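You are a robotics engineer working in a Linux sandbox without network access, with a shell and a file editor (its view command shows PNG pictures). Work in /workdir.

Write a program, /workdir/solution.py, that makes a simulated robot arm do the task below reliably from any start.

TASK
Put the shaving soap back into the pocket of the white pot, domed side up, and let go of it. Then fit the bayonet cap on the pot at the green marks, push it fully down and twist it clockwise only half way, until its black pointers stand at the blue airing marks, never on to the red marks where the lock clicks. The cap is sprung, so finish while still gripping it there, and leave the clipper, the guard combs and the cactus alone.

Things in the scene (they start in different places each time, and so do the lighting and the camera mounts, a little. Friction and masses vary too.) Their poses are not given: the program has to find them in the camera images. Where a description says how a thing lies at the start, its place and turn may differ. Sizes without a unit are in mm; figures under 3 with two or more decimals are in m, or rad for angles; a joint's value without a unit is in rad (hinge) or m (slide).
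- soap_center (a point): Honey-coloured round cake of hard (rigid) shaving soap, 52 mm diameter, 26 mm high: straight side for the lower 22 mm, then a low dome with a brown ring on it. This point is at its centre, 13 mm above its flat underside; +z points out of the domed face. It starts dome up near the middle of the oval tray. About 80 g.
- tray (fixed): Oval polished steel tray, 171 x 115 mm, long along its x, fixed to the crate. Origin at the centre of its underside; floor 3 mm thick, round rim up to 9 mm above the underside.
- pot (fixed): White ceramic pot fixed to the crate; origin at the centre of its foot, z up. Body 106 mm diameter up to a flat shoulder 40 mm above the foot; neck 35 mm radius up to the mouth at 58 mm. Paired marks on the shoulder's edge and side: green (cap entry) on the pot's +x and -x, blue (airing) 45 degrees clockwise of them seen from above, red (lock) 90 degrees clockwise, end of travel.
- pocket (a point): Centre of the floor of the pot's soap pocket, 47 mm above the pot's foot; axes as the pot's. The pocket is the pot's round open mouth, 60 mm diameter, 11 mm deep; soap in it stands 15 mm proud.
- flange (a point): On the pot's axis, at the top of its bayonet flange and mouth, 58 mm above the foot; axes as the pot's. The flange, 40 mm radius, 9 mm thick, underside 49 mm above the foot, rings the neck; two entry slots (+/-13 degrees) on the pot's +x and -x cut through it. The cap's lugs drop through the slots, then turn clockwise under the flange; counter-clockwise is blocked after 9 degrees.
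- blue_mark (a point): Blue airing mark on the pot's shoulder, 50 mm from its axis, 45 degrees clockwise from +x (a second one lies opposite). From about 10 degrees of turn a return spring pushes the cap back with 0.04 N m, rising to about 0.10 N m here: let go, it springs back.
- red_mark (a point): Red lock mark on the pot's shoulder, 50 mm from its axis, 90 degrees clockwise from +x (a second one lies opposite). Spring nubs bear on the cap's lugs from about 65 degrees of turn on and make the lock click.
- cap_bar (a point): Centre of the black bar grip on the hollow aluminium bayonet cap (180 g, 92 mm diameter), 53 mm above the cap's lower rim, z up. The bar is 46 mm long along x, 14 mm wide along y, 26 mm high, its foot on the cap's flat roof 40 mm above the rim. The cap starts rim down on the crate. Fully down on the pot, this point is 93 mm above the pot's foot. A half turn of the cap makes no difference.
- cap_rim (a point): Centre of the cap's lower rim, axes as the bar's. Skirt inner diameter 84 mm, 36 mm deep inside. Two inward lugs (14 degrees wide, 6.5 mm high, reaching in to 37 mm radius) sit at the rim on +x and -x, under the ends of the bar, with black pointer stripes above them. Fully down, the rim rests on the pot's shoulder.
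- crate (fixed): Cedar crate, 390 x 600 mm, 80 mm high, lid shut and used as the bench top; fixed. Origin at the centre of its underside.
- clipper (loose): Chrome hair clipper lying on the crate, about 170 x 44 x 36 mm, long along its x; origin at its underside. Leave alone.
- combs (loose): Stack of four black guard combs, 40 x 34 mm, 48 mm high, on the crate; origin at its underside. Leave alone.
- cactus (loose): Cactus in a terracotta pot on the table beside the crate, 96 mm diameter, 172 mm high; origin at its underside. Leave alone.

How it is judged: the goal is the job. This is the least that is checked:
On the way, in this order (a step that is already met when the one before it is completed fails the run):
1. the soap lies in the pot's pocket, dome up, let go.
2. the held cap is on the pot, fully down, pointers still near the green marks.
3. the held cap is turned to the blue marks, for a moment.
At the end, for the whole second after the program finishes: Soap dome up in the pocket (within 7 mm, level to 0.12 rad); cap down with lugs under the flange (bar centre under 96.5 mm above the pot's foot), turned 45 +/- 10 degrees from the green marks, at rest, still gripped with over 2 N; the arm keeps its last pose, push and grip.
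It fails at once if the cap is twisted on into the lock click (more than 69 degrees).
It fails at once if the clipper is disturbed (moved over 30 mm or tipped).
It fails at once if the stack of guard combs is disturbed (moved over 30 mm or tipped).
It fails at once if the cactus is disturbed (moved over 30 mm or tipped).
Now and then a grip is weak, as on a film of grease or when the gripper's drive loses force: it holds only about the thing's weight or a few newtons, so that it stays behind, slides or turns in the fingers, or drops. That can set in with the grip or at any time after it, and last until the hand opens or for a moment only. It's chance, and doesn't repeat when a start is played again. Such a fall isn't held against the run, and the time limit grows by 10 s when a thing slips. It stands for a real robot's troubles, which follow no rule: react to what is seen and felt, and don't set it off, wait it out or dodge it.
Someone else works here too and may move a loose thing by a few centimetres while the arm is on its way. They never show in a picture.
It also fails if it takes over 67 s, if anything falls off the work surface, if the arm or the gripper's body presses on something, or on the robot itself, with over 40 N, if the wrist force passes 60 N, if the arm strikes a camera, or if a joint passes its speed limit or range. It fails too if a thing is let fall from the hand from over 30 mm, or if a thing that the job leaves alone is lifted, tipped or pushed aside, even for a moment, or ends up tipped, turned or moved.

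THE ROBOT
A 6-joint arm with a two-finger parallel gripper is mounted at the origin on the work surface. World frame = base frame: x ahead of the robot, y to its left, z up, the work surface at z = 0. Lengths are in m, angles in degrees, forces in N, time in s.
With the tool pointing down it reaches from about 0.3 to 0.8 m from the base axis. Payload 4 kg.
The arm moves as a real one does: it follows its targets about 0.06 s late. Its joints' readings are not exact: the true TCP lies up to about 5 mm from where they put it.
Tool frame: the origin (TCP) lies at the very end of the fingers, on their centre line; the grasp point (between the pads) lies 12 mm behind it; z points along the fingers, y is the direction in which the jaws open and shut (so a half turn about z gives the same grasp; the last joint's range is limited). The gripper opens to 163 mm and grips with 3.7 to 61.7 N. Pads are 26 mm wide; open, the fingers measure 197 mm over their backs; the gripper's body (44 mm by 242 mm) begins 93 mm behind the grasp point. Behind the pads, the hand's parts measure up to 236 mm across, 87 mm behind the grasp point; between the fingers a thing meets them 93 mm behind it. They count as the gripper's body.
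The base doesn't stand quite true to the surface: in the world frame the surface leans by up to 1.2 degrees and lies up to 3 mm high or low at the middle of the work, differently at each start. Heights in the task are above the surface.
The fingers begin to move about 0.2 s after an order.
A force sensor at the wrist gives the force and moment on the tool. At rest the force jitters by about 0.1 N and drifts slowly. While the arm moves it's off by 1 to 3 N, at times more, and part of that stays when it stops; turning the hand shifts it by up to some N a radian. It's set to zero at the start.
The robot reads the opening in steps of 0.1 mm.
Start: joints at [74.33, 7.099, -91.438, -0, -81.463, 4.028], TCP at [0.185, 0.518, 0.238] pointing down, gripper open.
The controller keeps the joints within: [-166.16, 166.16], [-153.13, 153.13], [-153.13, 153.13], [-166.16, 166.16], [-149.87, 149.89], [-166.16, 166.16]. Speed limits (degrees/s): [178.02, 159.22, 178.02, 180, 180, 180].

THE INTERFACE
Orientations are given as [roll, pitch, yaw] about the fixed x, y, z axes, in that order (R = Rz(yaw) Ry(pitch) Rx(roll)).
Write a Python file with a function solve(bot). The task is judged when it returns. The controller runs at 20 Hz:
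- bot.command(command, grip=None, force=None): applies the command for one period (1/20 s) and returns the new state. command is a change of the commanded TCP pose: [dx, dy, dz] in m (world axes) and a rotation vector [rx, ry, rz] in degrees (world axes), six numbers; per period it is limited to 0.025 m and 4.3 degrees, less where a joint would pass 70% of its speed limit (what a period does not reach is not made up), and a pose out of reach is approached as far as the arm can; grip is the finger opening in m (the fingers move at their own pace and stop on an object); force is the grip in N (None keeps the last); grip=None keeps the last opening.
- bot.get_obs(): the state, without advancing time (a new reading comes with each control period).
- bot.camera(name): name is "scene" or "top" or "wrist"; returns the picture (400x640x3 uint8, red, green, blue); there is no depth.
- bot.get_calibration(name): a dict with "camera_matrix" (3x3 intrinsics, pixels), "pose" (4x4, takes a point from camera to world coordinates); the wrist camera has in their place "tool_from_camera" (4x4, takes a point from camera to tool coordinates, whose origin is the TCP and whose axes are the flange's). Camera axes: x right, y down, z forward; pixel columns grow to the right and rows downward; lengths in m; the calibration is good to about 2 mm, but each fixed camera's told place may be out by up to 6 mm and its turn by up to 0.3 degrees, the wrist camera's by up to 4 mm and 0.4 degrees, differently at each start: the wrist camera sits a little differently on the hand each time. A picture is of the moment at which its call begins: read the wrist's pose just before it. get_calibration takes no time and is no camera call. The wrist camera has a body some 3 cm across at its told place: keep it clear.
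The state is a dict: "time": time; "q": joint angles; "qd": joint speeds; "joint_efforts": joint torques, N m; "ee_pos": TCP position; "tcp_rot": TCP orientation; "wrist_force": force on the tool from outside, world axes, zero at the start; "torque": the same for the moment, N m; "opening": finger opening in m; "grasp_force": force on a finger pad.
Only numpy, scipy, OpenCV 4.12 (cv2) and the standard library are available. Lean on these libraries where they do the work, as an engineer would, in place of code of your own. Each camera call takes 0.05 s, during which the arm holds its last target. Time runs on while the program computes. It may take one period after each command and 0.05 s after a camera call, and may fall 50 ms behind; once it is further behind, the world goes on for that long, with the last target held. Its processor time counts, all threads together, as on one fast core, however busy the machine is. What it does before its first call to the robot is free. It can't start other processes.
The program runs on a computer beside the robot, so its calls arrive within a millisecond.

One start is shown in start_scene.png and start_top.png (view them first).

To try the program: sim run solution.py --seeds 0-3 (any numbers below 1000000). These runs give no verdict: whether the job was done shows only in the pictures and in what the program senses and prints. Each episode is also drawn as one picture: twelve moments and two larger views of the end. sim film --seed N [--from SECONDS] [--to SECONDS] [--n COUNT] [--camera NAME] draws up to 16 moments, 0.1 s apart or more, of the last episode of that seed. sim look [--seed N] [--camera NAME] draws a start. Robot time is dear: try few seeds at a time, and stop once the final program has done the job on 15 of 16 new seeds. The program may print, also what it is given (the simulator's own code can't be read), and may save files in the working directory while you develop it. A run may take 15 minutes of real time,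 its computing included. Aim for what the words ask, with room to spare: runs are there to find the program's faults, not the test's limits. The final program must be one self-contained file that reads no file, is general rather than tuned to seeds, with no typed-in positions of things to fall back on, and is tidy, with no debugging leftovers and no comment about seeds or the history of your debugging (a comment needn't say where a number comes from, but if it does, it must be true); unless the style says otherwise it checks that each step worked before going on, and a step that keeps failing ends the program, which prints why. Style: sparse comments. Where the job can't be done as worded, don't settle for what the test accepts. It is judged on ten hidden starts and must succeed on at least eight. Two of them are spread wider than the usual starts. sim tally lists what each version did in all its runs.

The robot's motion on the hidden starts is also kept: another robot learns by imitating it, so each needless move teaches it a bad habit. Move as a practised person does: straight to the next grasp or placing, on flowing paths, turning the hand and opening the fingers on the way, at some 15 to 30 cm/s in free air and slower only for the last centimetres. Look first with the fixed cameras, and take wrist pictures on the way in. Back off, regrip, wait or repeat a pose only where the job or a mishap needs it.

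View /workdir/start_scene.png

View /workdir/start_top.png

```bash
cd /workdir; ls -la; sim --help; sim run --help; sim look --help; sim film --help; nproc; python3 -c "import cv2,scipy,numpy;print(cv2.__version__,scipy.__version__,numpy.__version__)"
```

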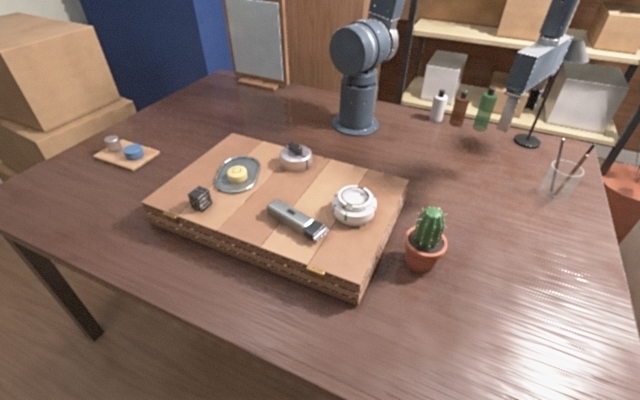

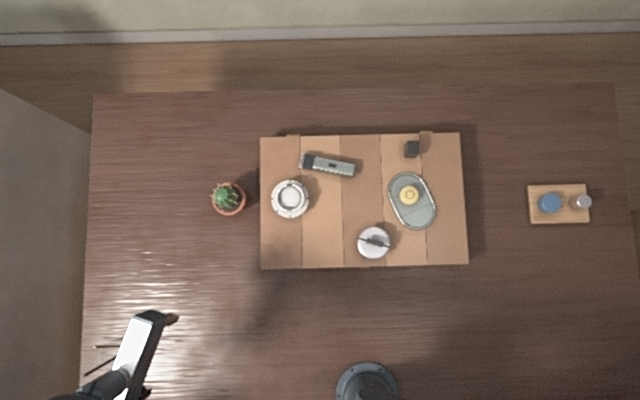

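```text
total 688
drwxr-xr-x  3 agent agent   4096 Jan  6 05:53 .
drwxr-xr-x 23 root  root    4096 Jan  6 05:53 ..
drwxr-xr-x  2 agent agent   4096 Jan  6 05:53 pics
-rw-r--r--  1 agent agent 352154 Jan  1  1970 start_scene.png
-rw-r--r--  1 agent agent 338033 Jan  1  1970 start_top.png
usage: sim [-h] {run,look,film,tally} ...

positional arguments:
  {run,look,film,tally}

options:
  -h, --help            show this help message and exit
usage: sim run [-h] [--seeds SEEDS] [--film] program

positional arguments:
  program

options:
  -h, --help     show this help message and exit
  --seeds SEEDS
  --film
usage: sim look [-h] [--seed SEED] [--camera CAMERA]

options:
  -h, --help       show this help message and exit
  --seed SEED
  --camera CAMERA
usage: sim film [-h] [--seed SEED] [--from START] [--to STOP] [--n N]
                [--camera CAMERA]

options:
  -h, --help       show this help message and exit
  --seed SEED
  --from START
  --to STOP
  --n N
  --camera CAMERA
4
4.12.0 1.16.1 2.3.5
```

```bash
cd /workdir; for s in 0 1 2 3 4 5; do sim look --seed $s; done; sim look --seed 0 --camera wrist; ls pics
cat > probe.py <<'E'
import numpy as np, cv2
np.set_printoptions(precision=4,suppress=True)
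def solve(bot):
    print(bot.get_obs())
    for n in ("scene","top","wrist"):
        print(n,bot.get_calibration(n))
E
sim run probe.py --seeds 0
```

```text
picture: /workdir/pics/look_1.png
picture: /workdir/pics/look_2.png
picture: /workdir/pics/look_3.png
picture: /workdir/pics/look_4.png
picture: /workdir/pics/look_5.png
picture: /workdir/pics/look_6.png
picture: /workdir/pics/look_7.png
look_1.png
look_2.png
look_3.png
look_4.png
look_5.png
look_6.png
look_7.png
seed 0: ran (1.3 s)
  peaks (forces smoothed over 0.04 s; joint_speed as a share of its limit): {'wrist_N': 0.01, 'joint_speed': 0.0}
  printed:
    {'time': 0.0, 'q': array([ 74.3296,   7.1248, -91.5034,   0.0029, -81.463 ,   4.0272]), 'qd': array([ 0.0333, -0.0175, -0.0578, -0.0307, -0.0782, -0.001 ]), 'joint_efforts': array([  0.0085, -28.9848,  23.4638,  -0.9074,  -0.03  ,   0.0203]), 'ee_pos': array([0.1852, 0.5173, 0.2377]), 'tcp_rot': array([179.9965,   0.0912,  70.3019]), 'wrist_force': array([0., 0., 0.]), 'torque': array([-0.    , -0.0005,  0.0003]), 'grasp_force': 0.0, 'opening': 0.163308}
    scene {'camera_matrix': array([[353.3548,   0.    , 324.7433],
           [  0.    , 353.3548, 197.122 ],
           [  0.    ,   0.    ,   1.    ]]), 'pose': array([[-0.4377,  0.6006, -0.6691,  1.1785],
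           [ 0.8989,  0.3072, -0.3123,  0.407 ],
           [ 0.018 , -0.7382, -0.6744,  0.7058],
           [ 0.    ,  0.    ,  0.    ,  1.    ]])}
    top {'camera_matrix': array([[396.4534,   0.    , 320.0167],
           [  0.    , 396.4534, 199.7627],
           [  0.    ,   0.    ,   1.    ]]), 'pose': array([[-0.0073, -0.9856,  0.1687,  0.3986],
           [-0.9999,  0.0088,  0.0079,  0.102 ],
           [-0.0093, -0.1686, -0.9856,  1.2326],
           [ 0.    ,  0.    ,  0.    ,  1.    ]])}
    wrist {'camera_matrix': array([[300.7942,   0.    , 321.1315],
           [  0.    , 300.7942, 197.4643],
           [  0.    ,   0.    ,   1.    ]]), 'tool_from_camera': array([[ 0.0011, -0.9744, -0.225 ,  0.0654],
           [ 1.    ,  0.001 ,  0.0008, -0.0239],
           [-0.0006, -0.225 ,  0.9744, -0.1739],
           [ 0.    ,  0.    ,  0.    ,  1.    ]])}
1 run
```

```bash
cd /workdir/pics; python3 -c "
import cv2,numpy as np
I=[cv2.imread(f'look_{i}.png') for i in range(1,8)]
print([i.shape for i in I])
cv2.imwrite('m.png',np.vstack([np.hstack(I[0:2]),np.hstack(I[2:4]),np.hstack(I[4:6])]))"
```

View /workdir/pics/m.png

View /workdir/pics/look_7.png

```text
[(400, 640, 3), (400, 640, 3), (400, 640, 3), (400, 640, 3), (400, 640, 3), (400, 640, 3), (400, 640, 3)]
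```

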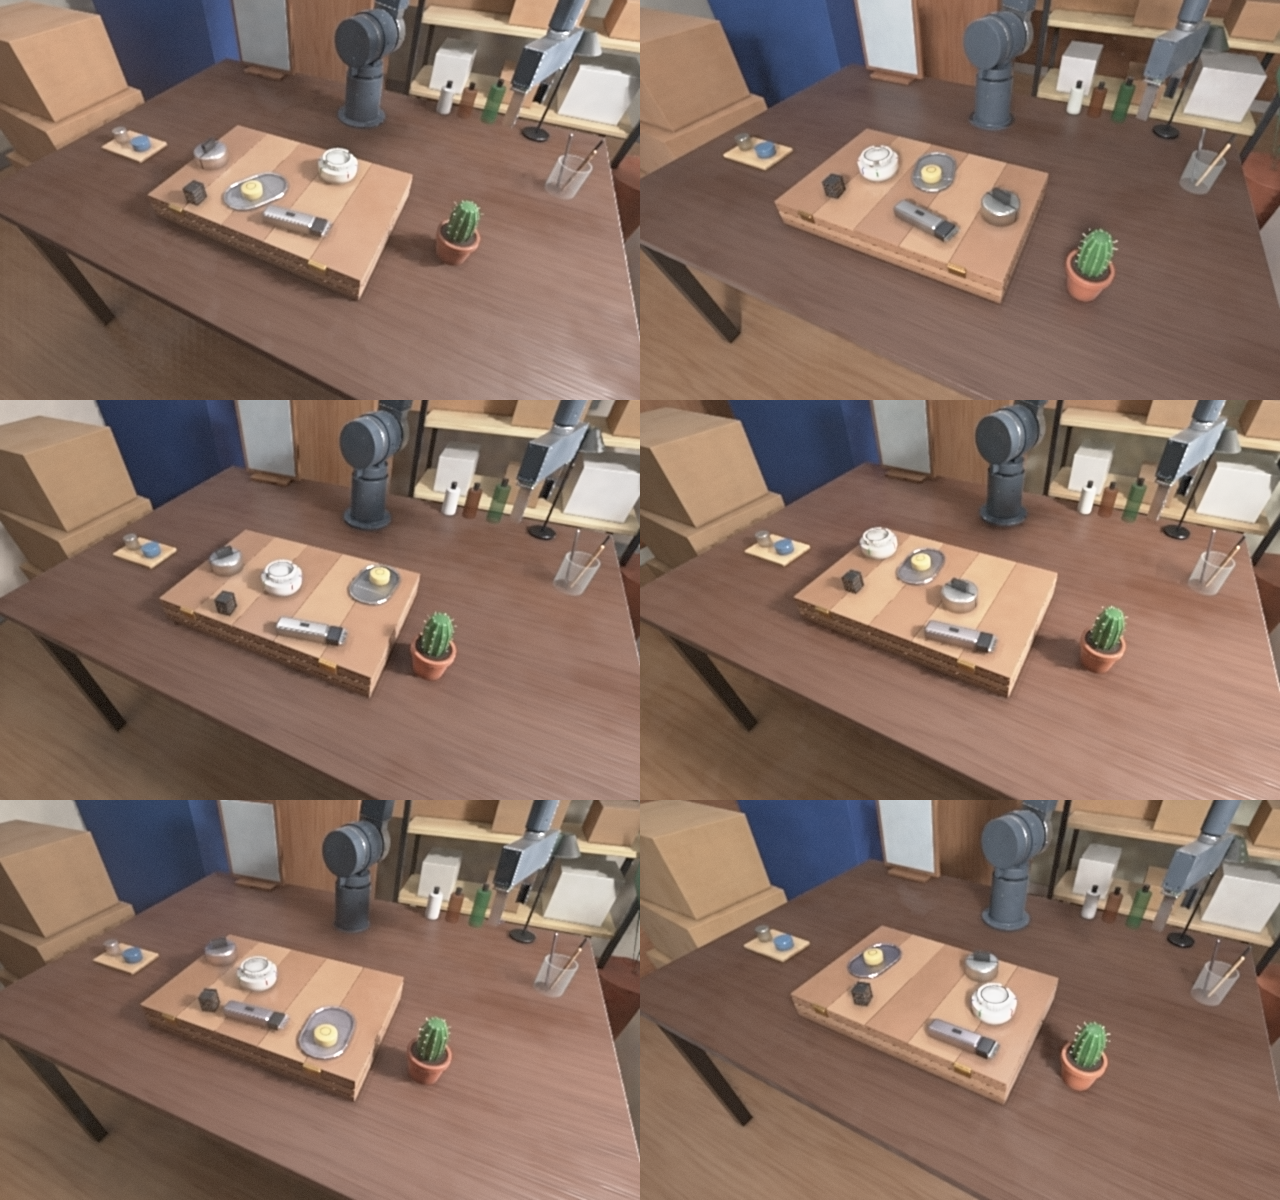

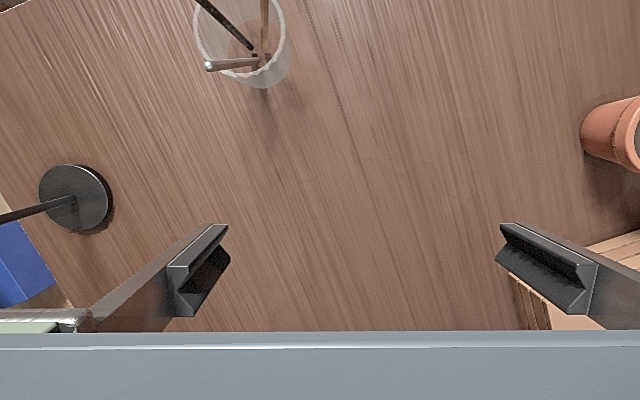

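```bash
cd /workdir; mkdir -p d0; cat > probe.py <<'E'
import numpy as np, cv2, pickle, os
def solve(bot):
    D={'obs':bot.get_obs()}
    for n in ("scene","top","wrist"):
        D[n]=(bot.camera(n),bot.get_calibration(n))
    k=hash(float(D['top'][1]['pose'][0,3]))%100000
    print(k)
    pickle.dump(D,open(f'/workdir/d0/{k}.pkl','wb'))
E
sim run probe.py --seeds 0-19 | grep -A2 -E "^seed" | grep -v -E "peaks|--" | head -5;  ls d0 pics
python3 -c "
import pickle,glob,cv2,numpy as np,os
F=sorted(glob.glob('d0/*.pkl'),key=os.path.getmtime)
I=[cv2.resize(pickle.load(open(f,'rb'))['top'][0][80:320,180:520,::-1],None,fx=1.2,fy=1.2) for f in F]
cv2.imwrite('m.png',np.vstack([np.hstack(I[i:i+4]) for i in range(0,20,4)]))"
```

View /workdir/m.png

```text
seed 0: ran (1.45 s)
  printed:
seed 1: ran (1.45 s)
  printed:
seed 2: ran (1.45 s)
d0:
15648.pkl
24992.pkl
26304.pkl
27392.pkl
37440.pkl
38432.pkl
48384.pkl
52256.pkl
54208.pkl
54656.pkl
6400.pkl
67424.pkl
79904.pkl
84032.pkl
8704.pkl
88800.pkl
91456.pkl
93440.pkl
97952.pkl
99168.pkl

pics:
look_1.png
look_2.png
look_3.png
look_4.png
look_5.png
look_6.png
look_7.png
m.png
```

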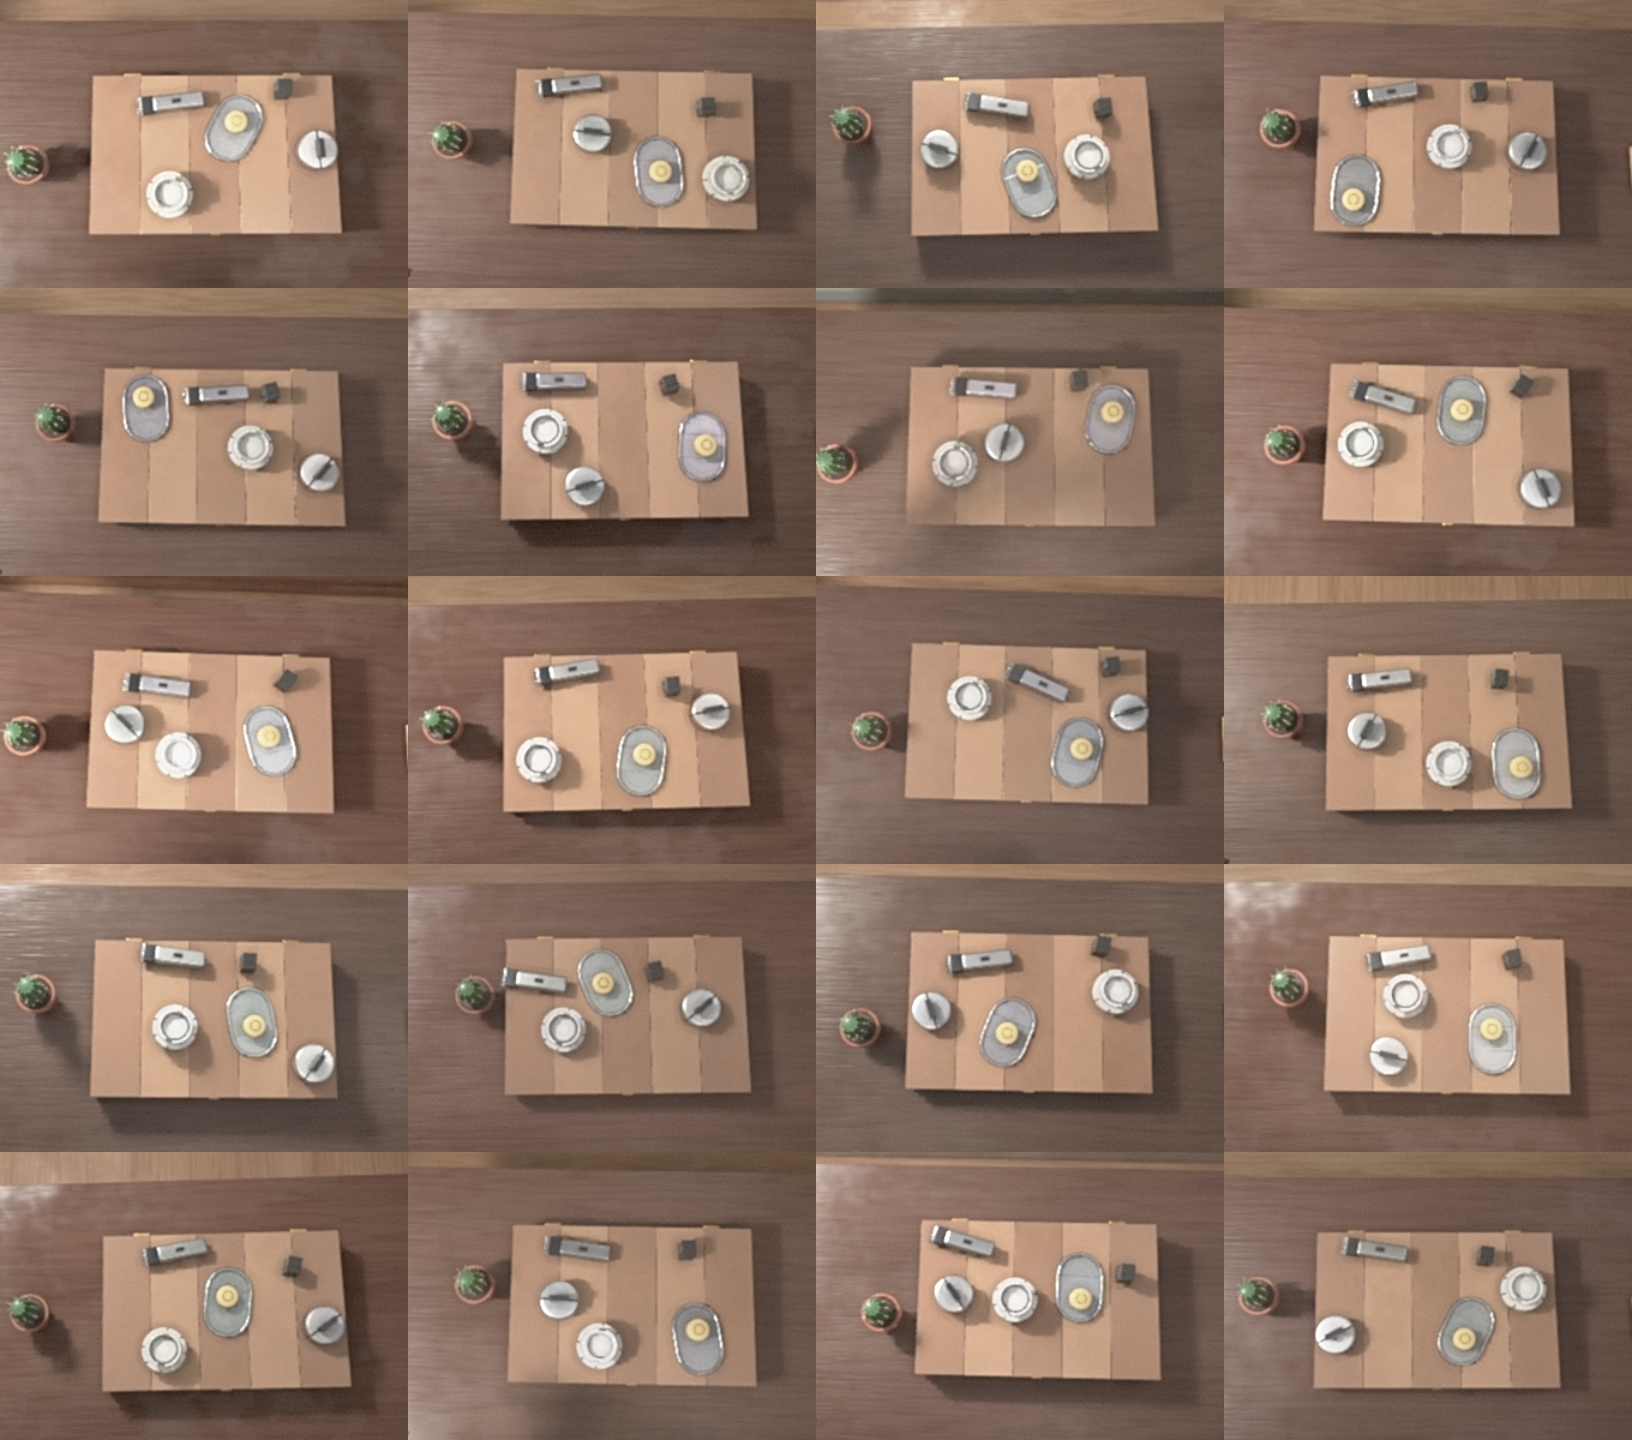

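```bash
cd /workdir; cat > coarse.py <<'E'
import numpy as np, cv2
CRATE=0.08
def plan_view(img,K,pose,z,corner,size,res):
    G=np.array([[res,0,corner[0]],[0,res,corner[1]],[0,0,z],[0,0,1.]])
    H=K@np.linalg.inv(pose)[:3]@G
    return cv2.warpPerspective(img,H,size,flags=cv2.INTER_LINEAR|cv2.WARP_INVERSE_MAP)
def ring_mean(a,r0,r1,res):
    n=int(r1/res)+1
    r=np.hypot(*np.mgrid[-n:n+1,-n:n+1])*res
    k=((r>=r0)&(r<=r1)).astype(np.float32)
    return cv2.filter2D(a,-1,k/k.sum())
def cues(img):
    r,g,b=cv2.split(img.astype(np.float32))
    s=r+g+b+30
    return np.clip((0.11-(r-b)/s)/0.06,0,1), np.clip(((2*g-r-b)/s-0.015)/0.04,0,1)*np.clip((r-g)/s/0.01,0,1), s/3
def survey(img,cal):
    res=.003;c=np.array([.2,-.5])
    v=plan_view(img,cal['camera_matrix'],cal['pose'],CRATE+.04,c,(230,333),res)
    grey,yel,lum=cues(v)
    out={}
    def peak(s):
        _,m,_,p=cv2.minMaxLoc(s);return c+res*np.array(p),m
    out['soap']=peak(ring_mean(yel,0,.024,res)-ring_mean(yel,.032,.045,res))
    dark=np.clip((130-lum)/50,0,1)
    lg=grey*np.clip((lum-70)/50,0,1)
    nw=np.maximum(grey,dark)
    pot=ring_mean(lg,0,.05,res)-ring_mean(lg,.058,.07,res)-3*ring_mean(dark,0,.02,res)-ring_mean(yel,0,.05,res)
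    cap=ring_mean(lg,.028,.044,res)-ring_mean(lg,.051,.062,res)+.5*ring_mean(dark,0,.012,res)
    out['pot']=peak(pot)
    cv2.circle(cap,tuple(int(x) for x in (out['pot'][0]-c)/res),int(.08/res),0,-1)
    out['cap']=peak(cap)
    out['2nd']=[]
    for k,s in(('pot',pot),('cap',cap)):
        cv2.circle(s,tuple(int(x) for x in (out[k][0]-c)/res),int(.05/res),0,-1);out['2nd'].append(round(float(s.max()),2))
    return out,v,grey,yel
if __name__=='__main__':
    import pickle,glob,os,time
    np.set_printoptions(precision=3,suppress=True)
    I=[]
    for f in sorted(glob.glob('d0/*.pkl'),key=os.path.getmtime):
        t=time.time();o,v,g,y=survey(*pickle.load(open(f,'rb'))['top']);print(round(time.time()-t,3),[(o[k][0],round(o[k][1],2)) for k in('soap','pot','cap')],o['2nd'])
        v=v[:,:,::-1].copy()
        for k,col in(('soap',(0,0,255)),('pot',(255,0,0)),('cap',(0,255,0))):cv2.circle(v,tuple(int(x) for x in (o[k][0]-[.2,-.5])/.003),3,col,-1)
        I.append(np.hstack([v,(np.dstack([g,y,y])*255).astype(np.uint8)]))
    cv2.imwrite('m.png',np.vstack([np.hstack(I[i:i+4]) for i in range(0,20,4)]))
E
python3 coarse.py
```

View /workdir/m.png

```text
0.071 [(array([ 0.641, -0.05 ]), 0.89), (array([0.47 , 0.109]), 0.99), (array([ 0.572, -0.245]), 1.07)] [0.73, 0.58]
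0.058 [(array([ 0.506, -0.065]), 0.8), (array([ 0.491, -0.218]), 0.99), (array([0.596, 0.1  ]), 1.21)] [0.51, 0.62]
0.053 [(array([0.518, 0.025]), 0.86), (array([ 0.551, -0.119]), 0.99), (array([0.575, 0.235]), 1.16)] [0.67, 0.62]
0.06 [(array([0.455, 0.202]), 0.83), (array([ 0.587, -0.026]), 0.99), (array([ 0.578, -0.221]), 1.24)] [0.62, 0.66]
0.059 [(array([0.68 , 0.199]), 0.79), (array([ 0.557, -0.062]), 0.99), (array([ 0.497, -0.227]), 1.22)] [0.67, 0.6]
0.06 [(array([ 0.542, -0.191]), 0.72), (array([0.581, 0.187]), 0.98), (array([0.449, 0.097]), 1.22)] [0.44, 0.6]
0.06 [(array([ 0.647, -0.194]), 0.62), (array([0.518, 0.181]), 0.98), (array([0.569, 0.064]), 1.13)] [0.61, 0.58]
0.06 [(array([ 0.644, -0.029]), 0.88), (array([0.554, 0.211]), 0.99), (array([ 0.461, -0.215]), 1.13)] [0.64, 0.62]
0.061 [(array([ 0.554, -0.137]), 0.86), (array([0.503, 0.079]), 0.98), (array([0.572, 0.208]), 1.08)] [0.61, 0.61]
0.056 [(array([ 0.512, -0.038]), 0.87), (array([0.503, 0.214]), 0.99), (array([ 0.614, -0.209]), 1.19)] [0.54, 0.65]
0.059 [(array([ 0.506, -0.122]), 0.72), (array([0.623, 0.148]), 0.98), (array([ 0.599, -0.242]), 1.23)] [0.51, 0.57]
0.051 [(array([ 0.467, -0.17 ]), 0.79), (array([0.476, 0.001]), 0.99), (array([0.557, 0.196]), 1.23)] [0.52, 0.57]
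0.046 [(array([ 0.542, -0.086]), 0.87), (array([0.539, 0.103]), 0.97), (array([ 0.452, -0.23 ]), 1.08)] [0.65, 0.63]
0.046 [(array([0.65 , 0.064]), 0.57), (array([0.539, 0.16 ]), 0.96), (array([ 0.587, -0.176]), 1.22)] [0.44, 0.71]
0.047 [(array([0.506, 0.064]), 0.81), (array([ 0.614, -0.197]), 0.98), (array([0.557, 0.244]), 1.16)] [0.44, 0.62]
0.047 [(array([ 0.524, -0.101]), 0.86), (array([0.605, 0.106]), 0.94), (array([0.458, 0.145]), 1.02)] [0.71, 0.64]
0.053 [(array([ 0.59 , -0.011]), 0.79), (array([0.464, 0.145]), 0.99), (array([ 0.515, -0.242]), 1.19)] [0.51, 0.68]
0.06 [(array([ 0.497, -0.143]), 0.61), (array([0.458, 0.085]), 0.98), (array([0.566, 0.181]), 1.15)] [0.63, 0.64]
0.07 [(array([ 0.563, -0.095]), 0.8), (array([0.557, 0.064]), 0.99), (array([0.569, 0.211]), 1.22)] [0.66, 0.61]
0.061 [(array([ 0.497, -0.056]), 0.71), (array([ 0.617, -0.203]), 0.98), (array([0.506, 0.25 ]), 1.05)] [0.62, 0.6]
```

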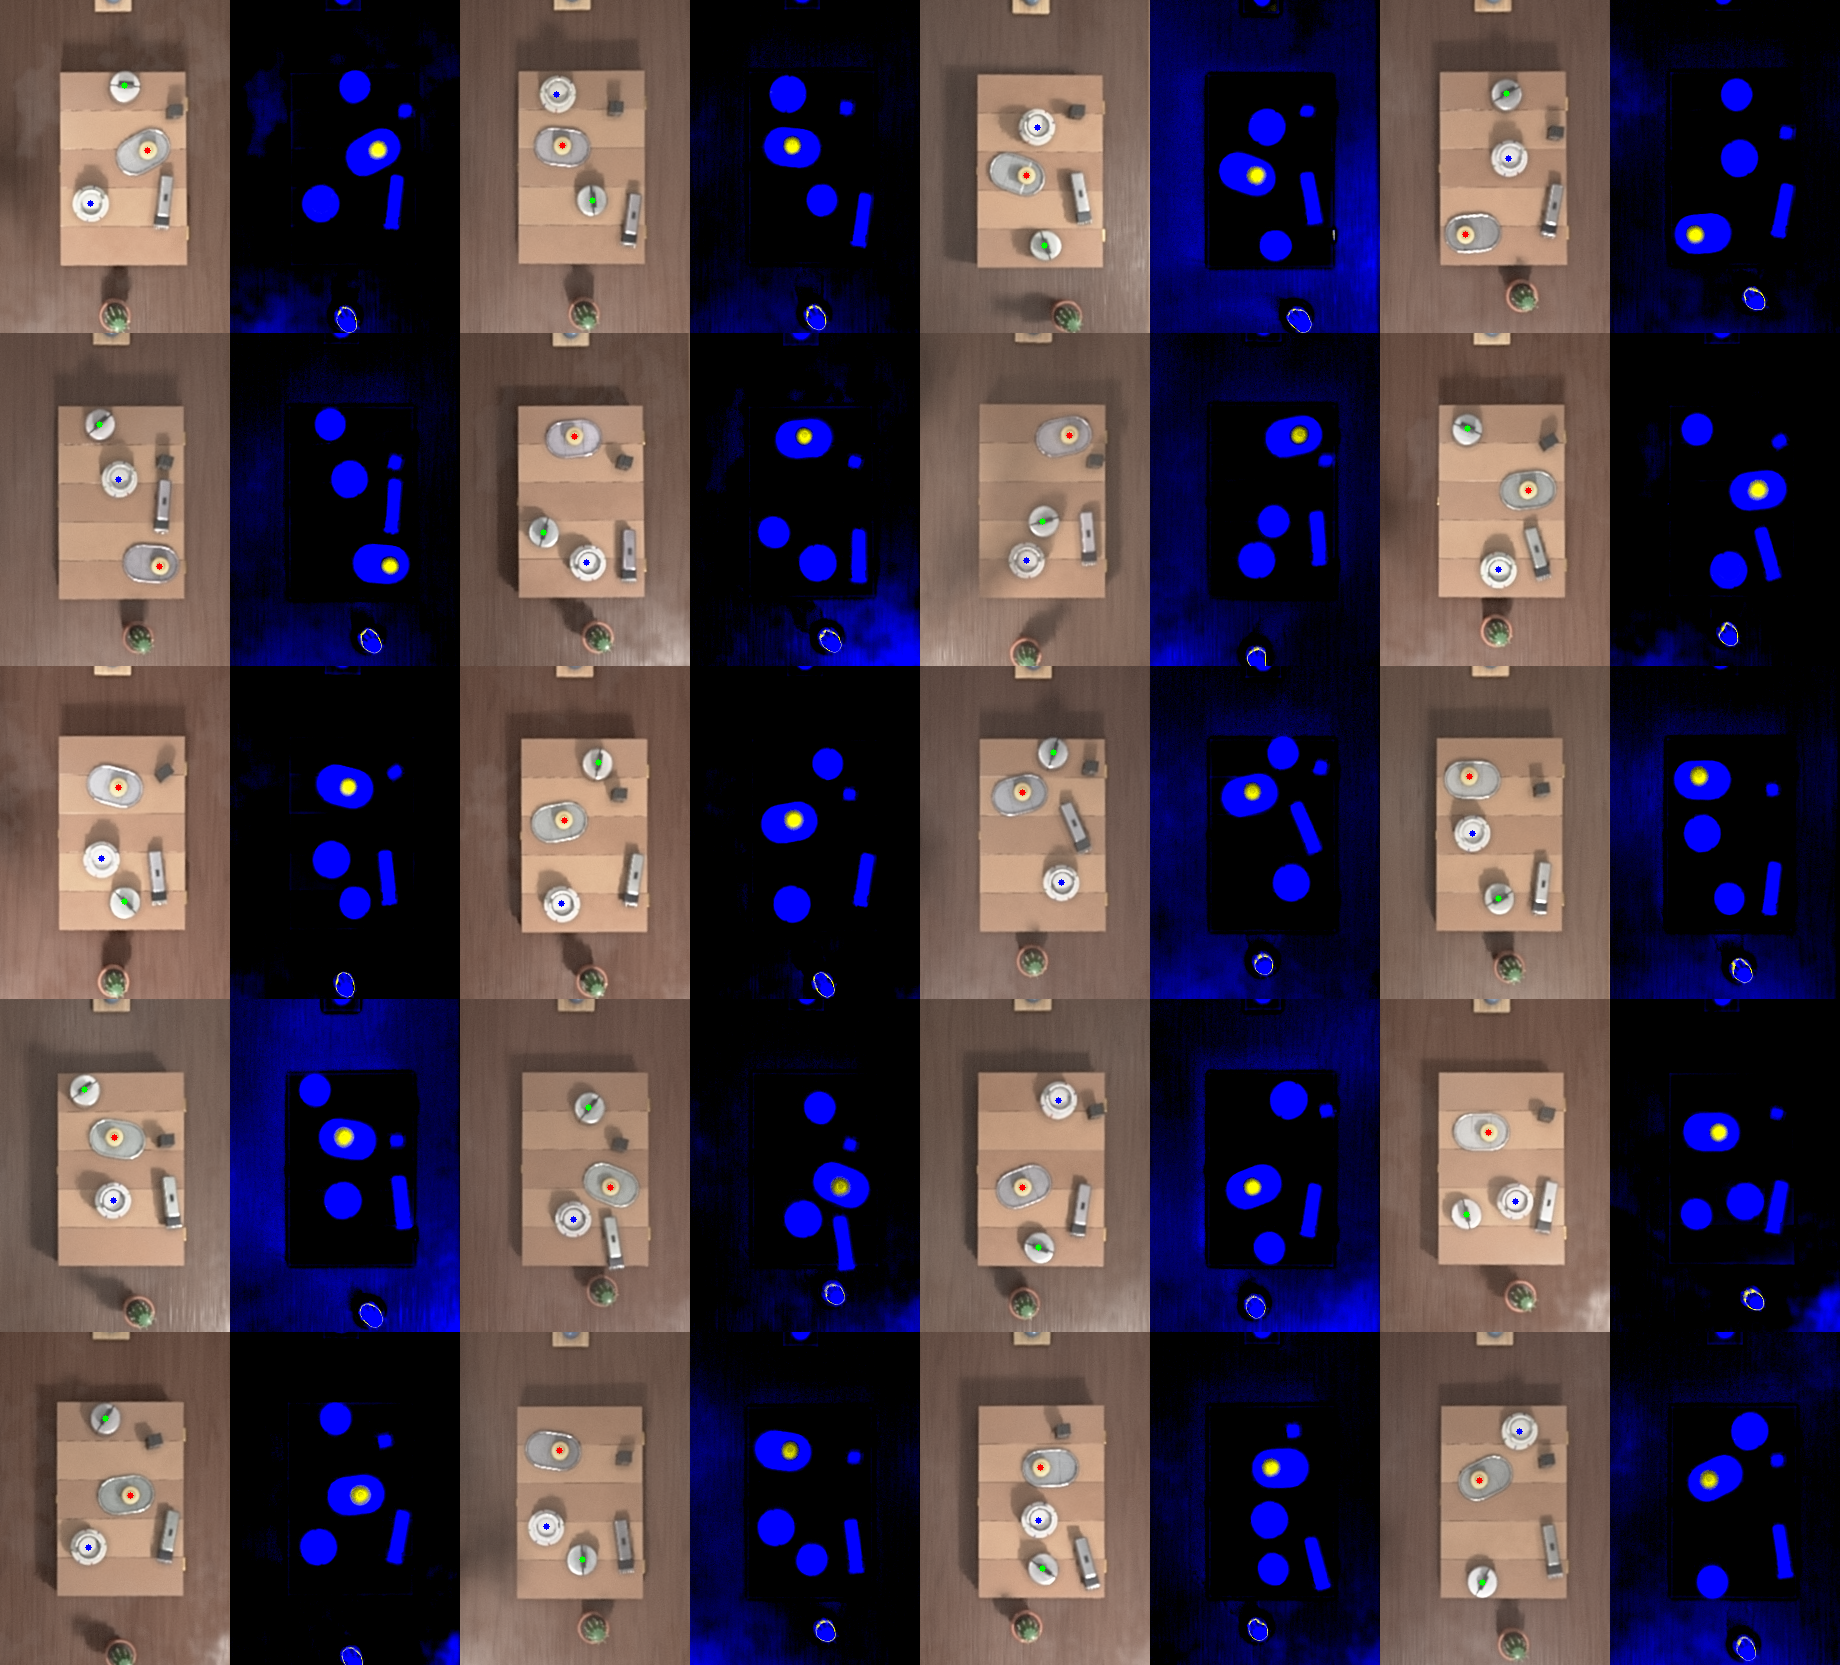

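```bash
cd /workdir; mkdir -p d1; sed '/^if __name__/,$d' coarse.py > probe.py; cat >> probe.py <<'E'
import pickle
from scipy.spatial.transform import Rotation as Rot
def solve(bot):
    top=(bot.camera('top'),bot.get_calibration('top'))
    o=survey(*top)[0]; cal=bot.get_calibration('wrist')
    s=bot.get_obs(); P=s['ee_pos'].copy(); R=Rot.from_euler('xyz',s['tcp_rot'],degrees=True)
    L=[]
    def shot(tag):
        s=bot.get_obs();L.append((tag,s,bot.camera('wrist')))
    def go(p,yaw,grip=None,mid=None):
        nonlocal P,R
        p=np.array(p);R1=Rot.from_euler('xyz',[180,0,yaw],degrees=True);rv=(R1*R.inv()).as_rotvec(degrees=True)
        n=int(max(np.linalg.norm(p-P)/.012,np.linalg.norm(rv)/2.5,8))
        u=np.diff((1-np.cos(np.linspace(0,np.pi,n+1)))/2)
        for i,d in enumerate(u):
            bot.command(np.r_[(p-P)*d,rv*d],grip=grip)
            if mid and i==int(n*.75): shot(mid)
        for i in range(4):s=bot.command(np.zeros(6))
        print(s['time'],s['ee_pos']-p,s['wrist_force'],s['opening'])
        P,R=p,R1
    shot('start')
    for k,g,zs,yaw in(('soap',.085,(.23,.17,.125),30),('pot',.052,(.23,.19,.16),0),('cap',.05,(.23,.19,.16),-30)):
        for i,z in enumerate(zs):
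            go([*o[k][0],z],yaw,g,mid=k+'m' if i==0 else None);shot(k)
        go([*o[k][0],.2],yaw)
    k=hash(float(top[1]['pose'][0,3]))%100000
    pickle.dump((top,o,cal,L),open(f'/workdir/d1/{k}.pkl','wb'))
E
sim run probe.py --seeds 0,2; python3 -c "
import pickle,glob,cv2,numpy as np,os
for j,f in enumerate(sorted(glob.glob('d1/*.pkl'),key=os.path.getmtime)):
  L=pickle.load(open(f,'rb'))[3]
  I=[l[2][:,:,::-1] for l in L[1:]]
  cv2.imwrite(f'm{j}.png',np.vstack([np.hstack([I[i],I[i+2],I[i+3]]) for i in range(0,12,4)]))"
```

View /workdir/m0.png

View /workdir/m1.png

```text
seed 0: ran (13.45 s)
  peaks (forces smoothed over 0.04 s; joint_speed as a share of its limit): {'wrist_N': 2.62, 'joint_speed': 0.44}
  printed:
    3.35 [-6.93804934e-05 -2.51281130e-05  8.56223899e-04] [ 1.63888966 -1.09979286  0.17635121] 0.08494
    4.0 [-0.00137424  0.000259   -0.001456  ] [ 1.09328218 -0.56451089 -0.21488942] 0.08494
    4.65 [-0.00226245  0.00026365 -0.00318462] [ 1.77749328 -0.95678129 -0.41161816] 0.08494
    5.3 [0.00197153 0.00019821 0.00384023] [ 2.24348819 -1.26791405 -0.5579355 ] 0.08494
    6.5 [-0.00105028  0.00115281 -0.0002059 ] [ 2.21819746 -2.35106775  0.08412372] 0.051956
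    7.15 [-0.00215959  0.00031015 -0.0026838 ] [ 2.37307483 -2.07878639  0.29546908] 0.051956
    7.8 [-1.51213824e-03  4.03185678e-05 -1.73817939e-03] [ 2.56828873 -2.11634211 -0.09021272] 0.051956
    8.45 [0.00230662 0.00108543 0.00426575] [ 1.89844181 -2.36330313  0.33356082] 0.051956
    10.2 [-0.00062168 -0.00056554 -0.00027548] [ 2.03033152 -3.5643686  -0.25359516] 0.049972
    10.85 [-0.00201825  0.00096794 -0.00257469] [ 1.81900635 -4.11518304 -0.1128736 ] 0.049972
    11.5 [-0.00135975  0.000861   -0.00178895] [ 2.08374371 -3.7160899  -0.05758672] 0.049972
    12.15 [ 0.00224795 -0.00027858  0.00494881] [ 2.69507861 -4.07728747 -0.16056555] 0.049972
seed 2: ran (11.65 s, 0.05 s of it while the program computed)
  peaks (forces smoothed over 0.04 s; joint_speed as a share of its limit): {'wrist_N': 2.62, 'joint_speed': 0.25}; upsets: ['cap was moved 19 mm at 7.7 s']
  printed:
    2.1 [-0.0002208  -0.00049694  0.00043743] [-0.23832366 -0.50564549 -0.03894929] 0.08494
    2.75 [-0.00051712 -0.00044221 -0.00101399] [-0.10048956 -0.13706549 -0.311025  ] 0.08494
    3.4 [-6.15628414e-04  4.87003549e-05 -6.59700471e-04] [-0.31003134 -0.61029922 -0.05232127] 0.08494
    4.05 [0.00169043 0.00129058 0.00315203] [ 0.8524544  -1.14236632 -0.77771198] 0.08494
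    5.4 [0.00061114 0.00029636 0.00032357] [-1.02547862 -0.16781268 -0.08990248] 0.051956
    6.05 [-0.00213123  0.00023557 -0.00259031] [-1.41405115 -0.22115259  0.44778657] 0.051956
    6.7 [-0.00145784  0.00025281 -0.00180387] [-0.58871675 -0.5094184   0.0402896 ] 0.051956
    7.35 [0.00241071 0.00033863 0.00483645] [-1.36433327 -0.17968396 -0.14329346] 0.051956
    8.4 [9.44672723e-05 1.01421577e-03 2.17729741e-04] [-0.85153002 -0.19681665 -0.12970346] 0.049972
    9.05 [-0.00177748  0.00158877 -0.00288814] [-1.00007929 -0.69762658 -0.06943912] 0.049972
    9.7 [-0.0012773   0.00105242 -0.00174147] [-1.03985395 -0.29509423  0.28913351] 0.049972
    10.35 [ 0.00226204 -0.00025178  0.00494829] [-1.12597561 -0.48758204 -0.23362173] 0.049972
seed 0 drawn, picture: /workdir/pics/film_23_0.png
seed 2 drawn, picture: /workdir/pics/film_23_2.png
2 run
```

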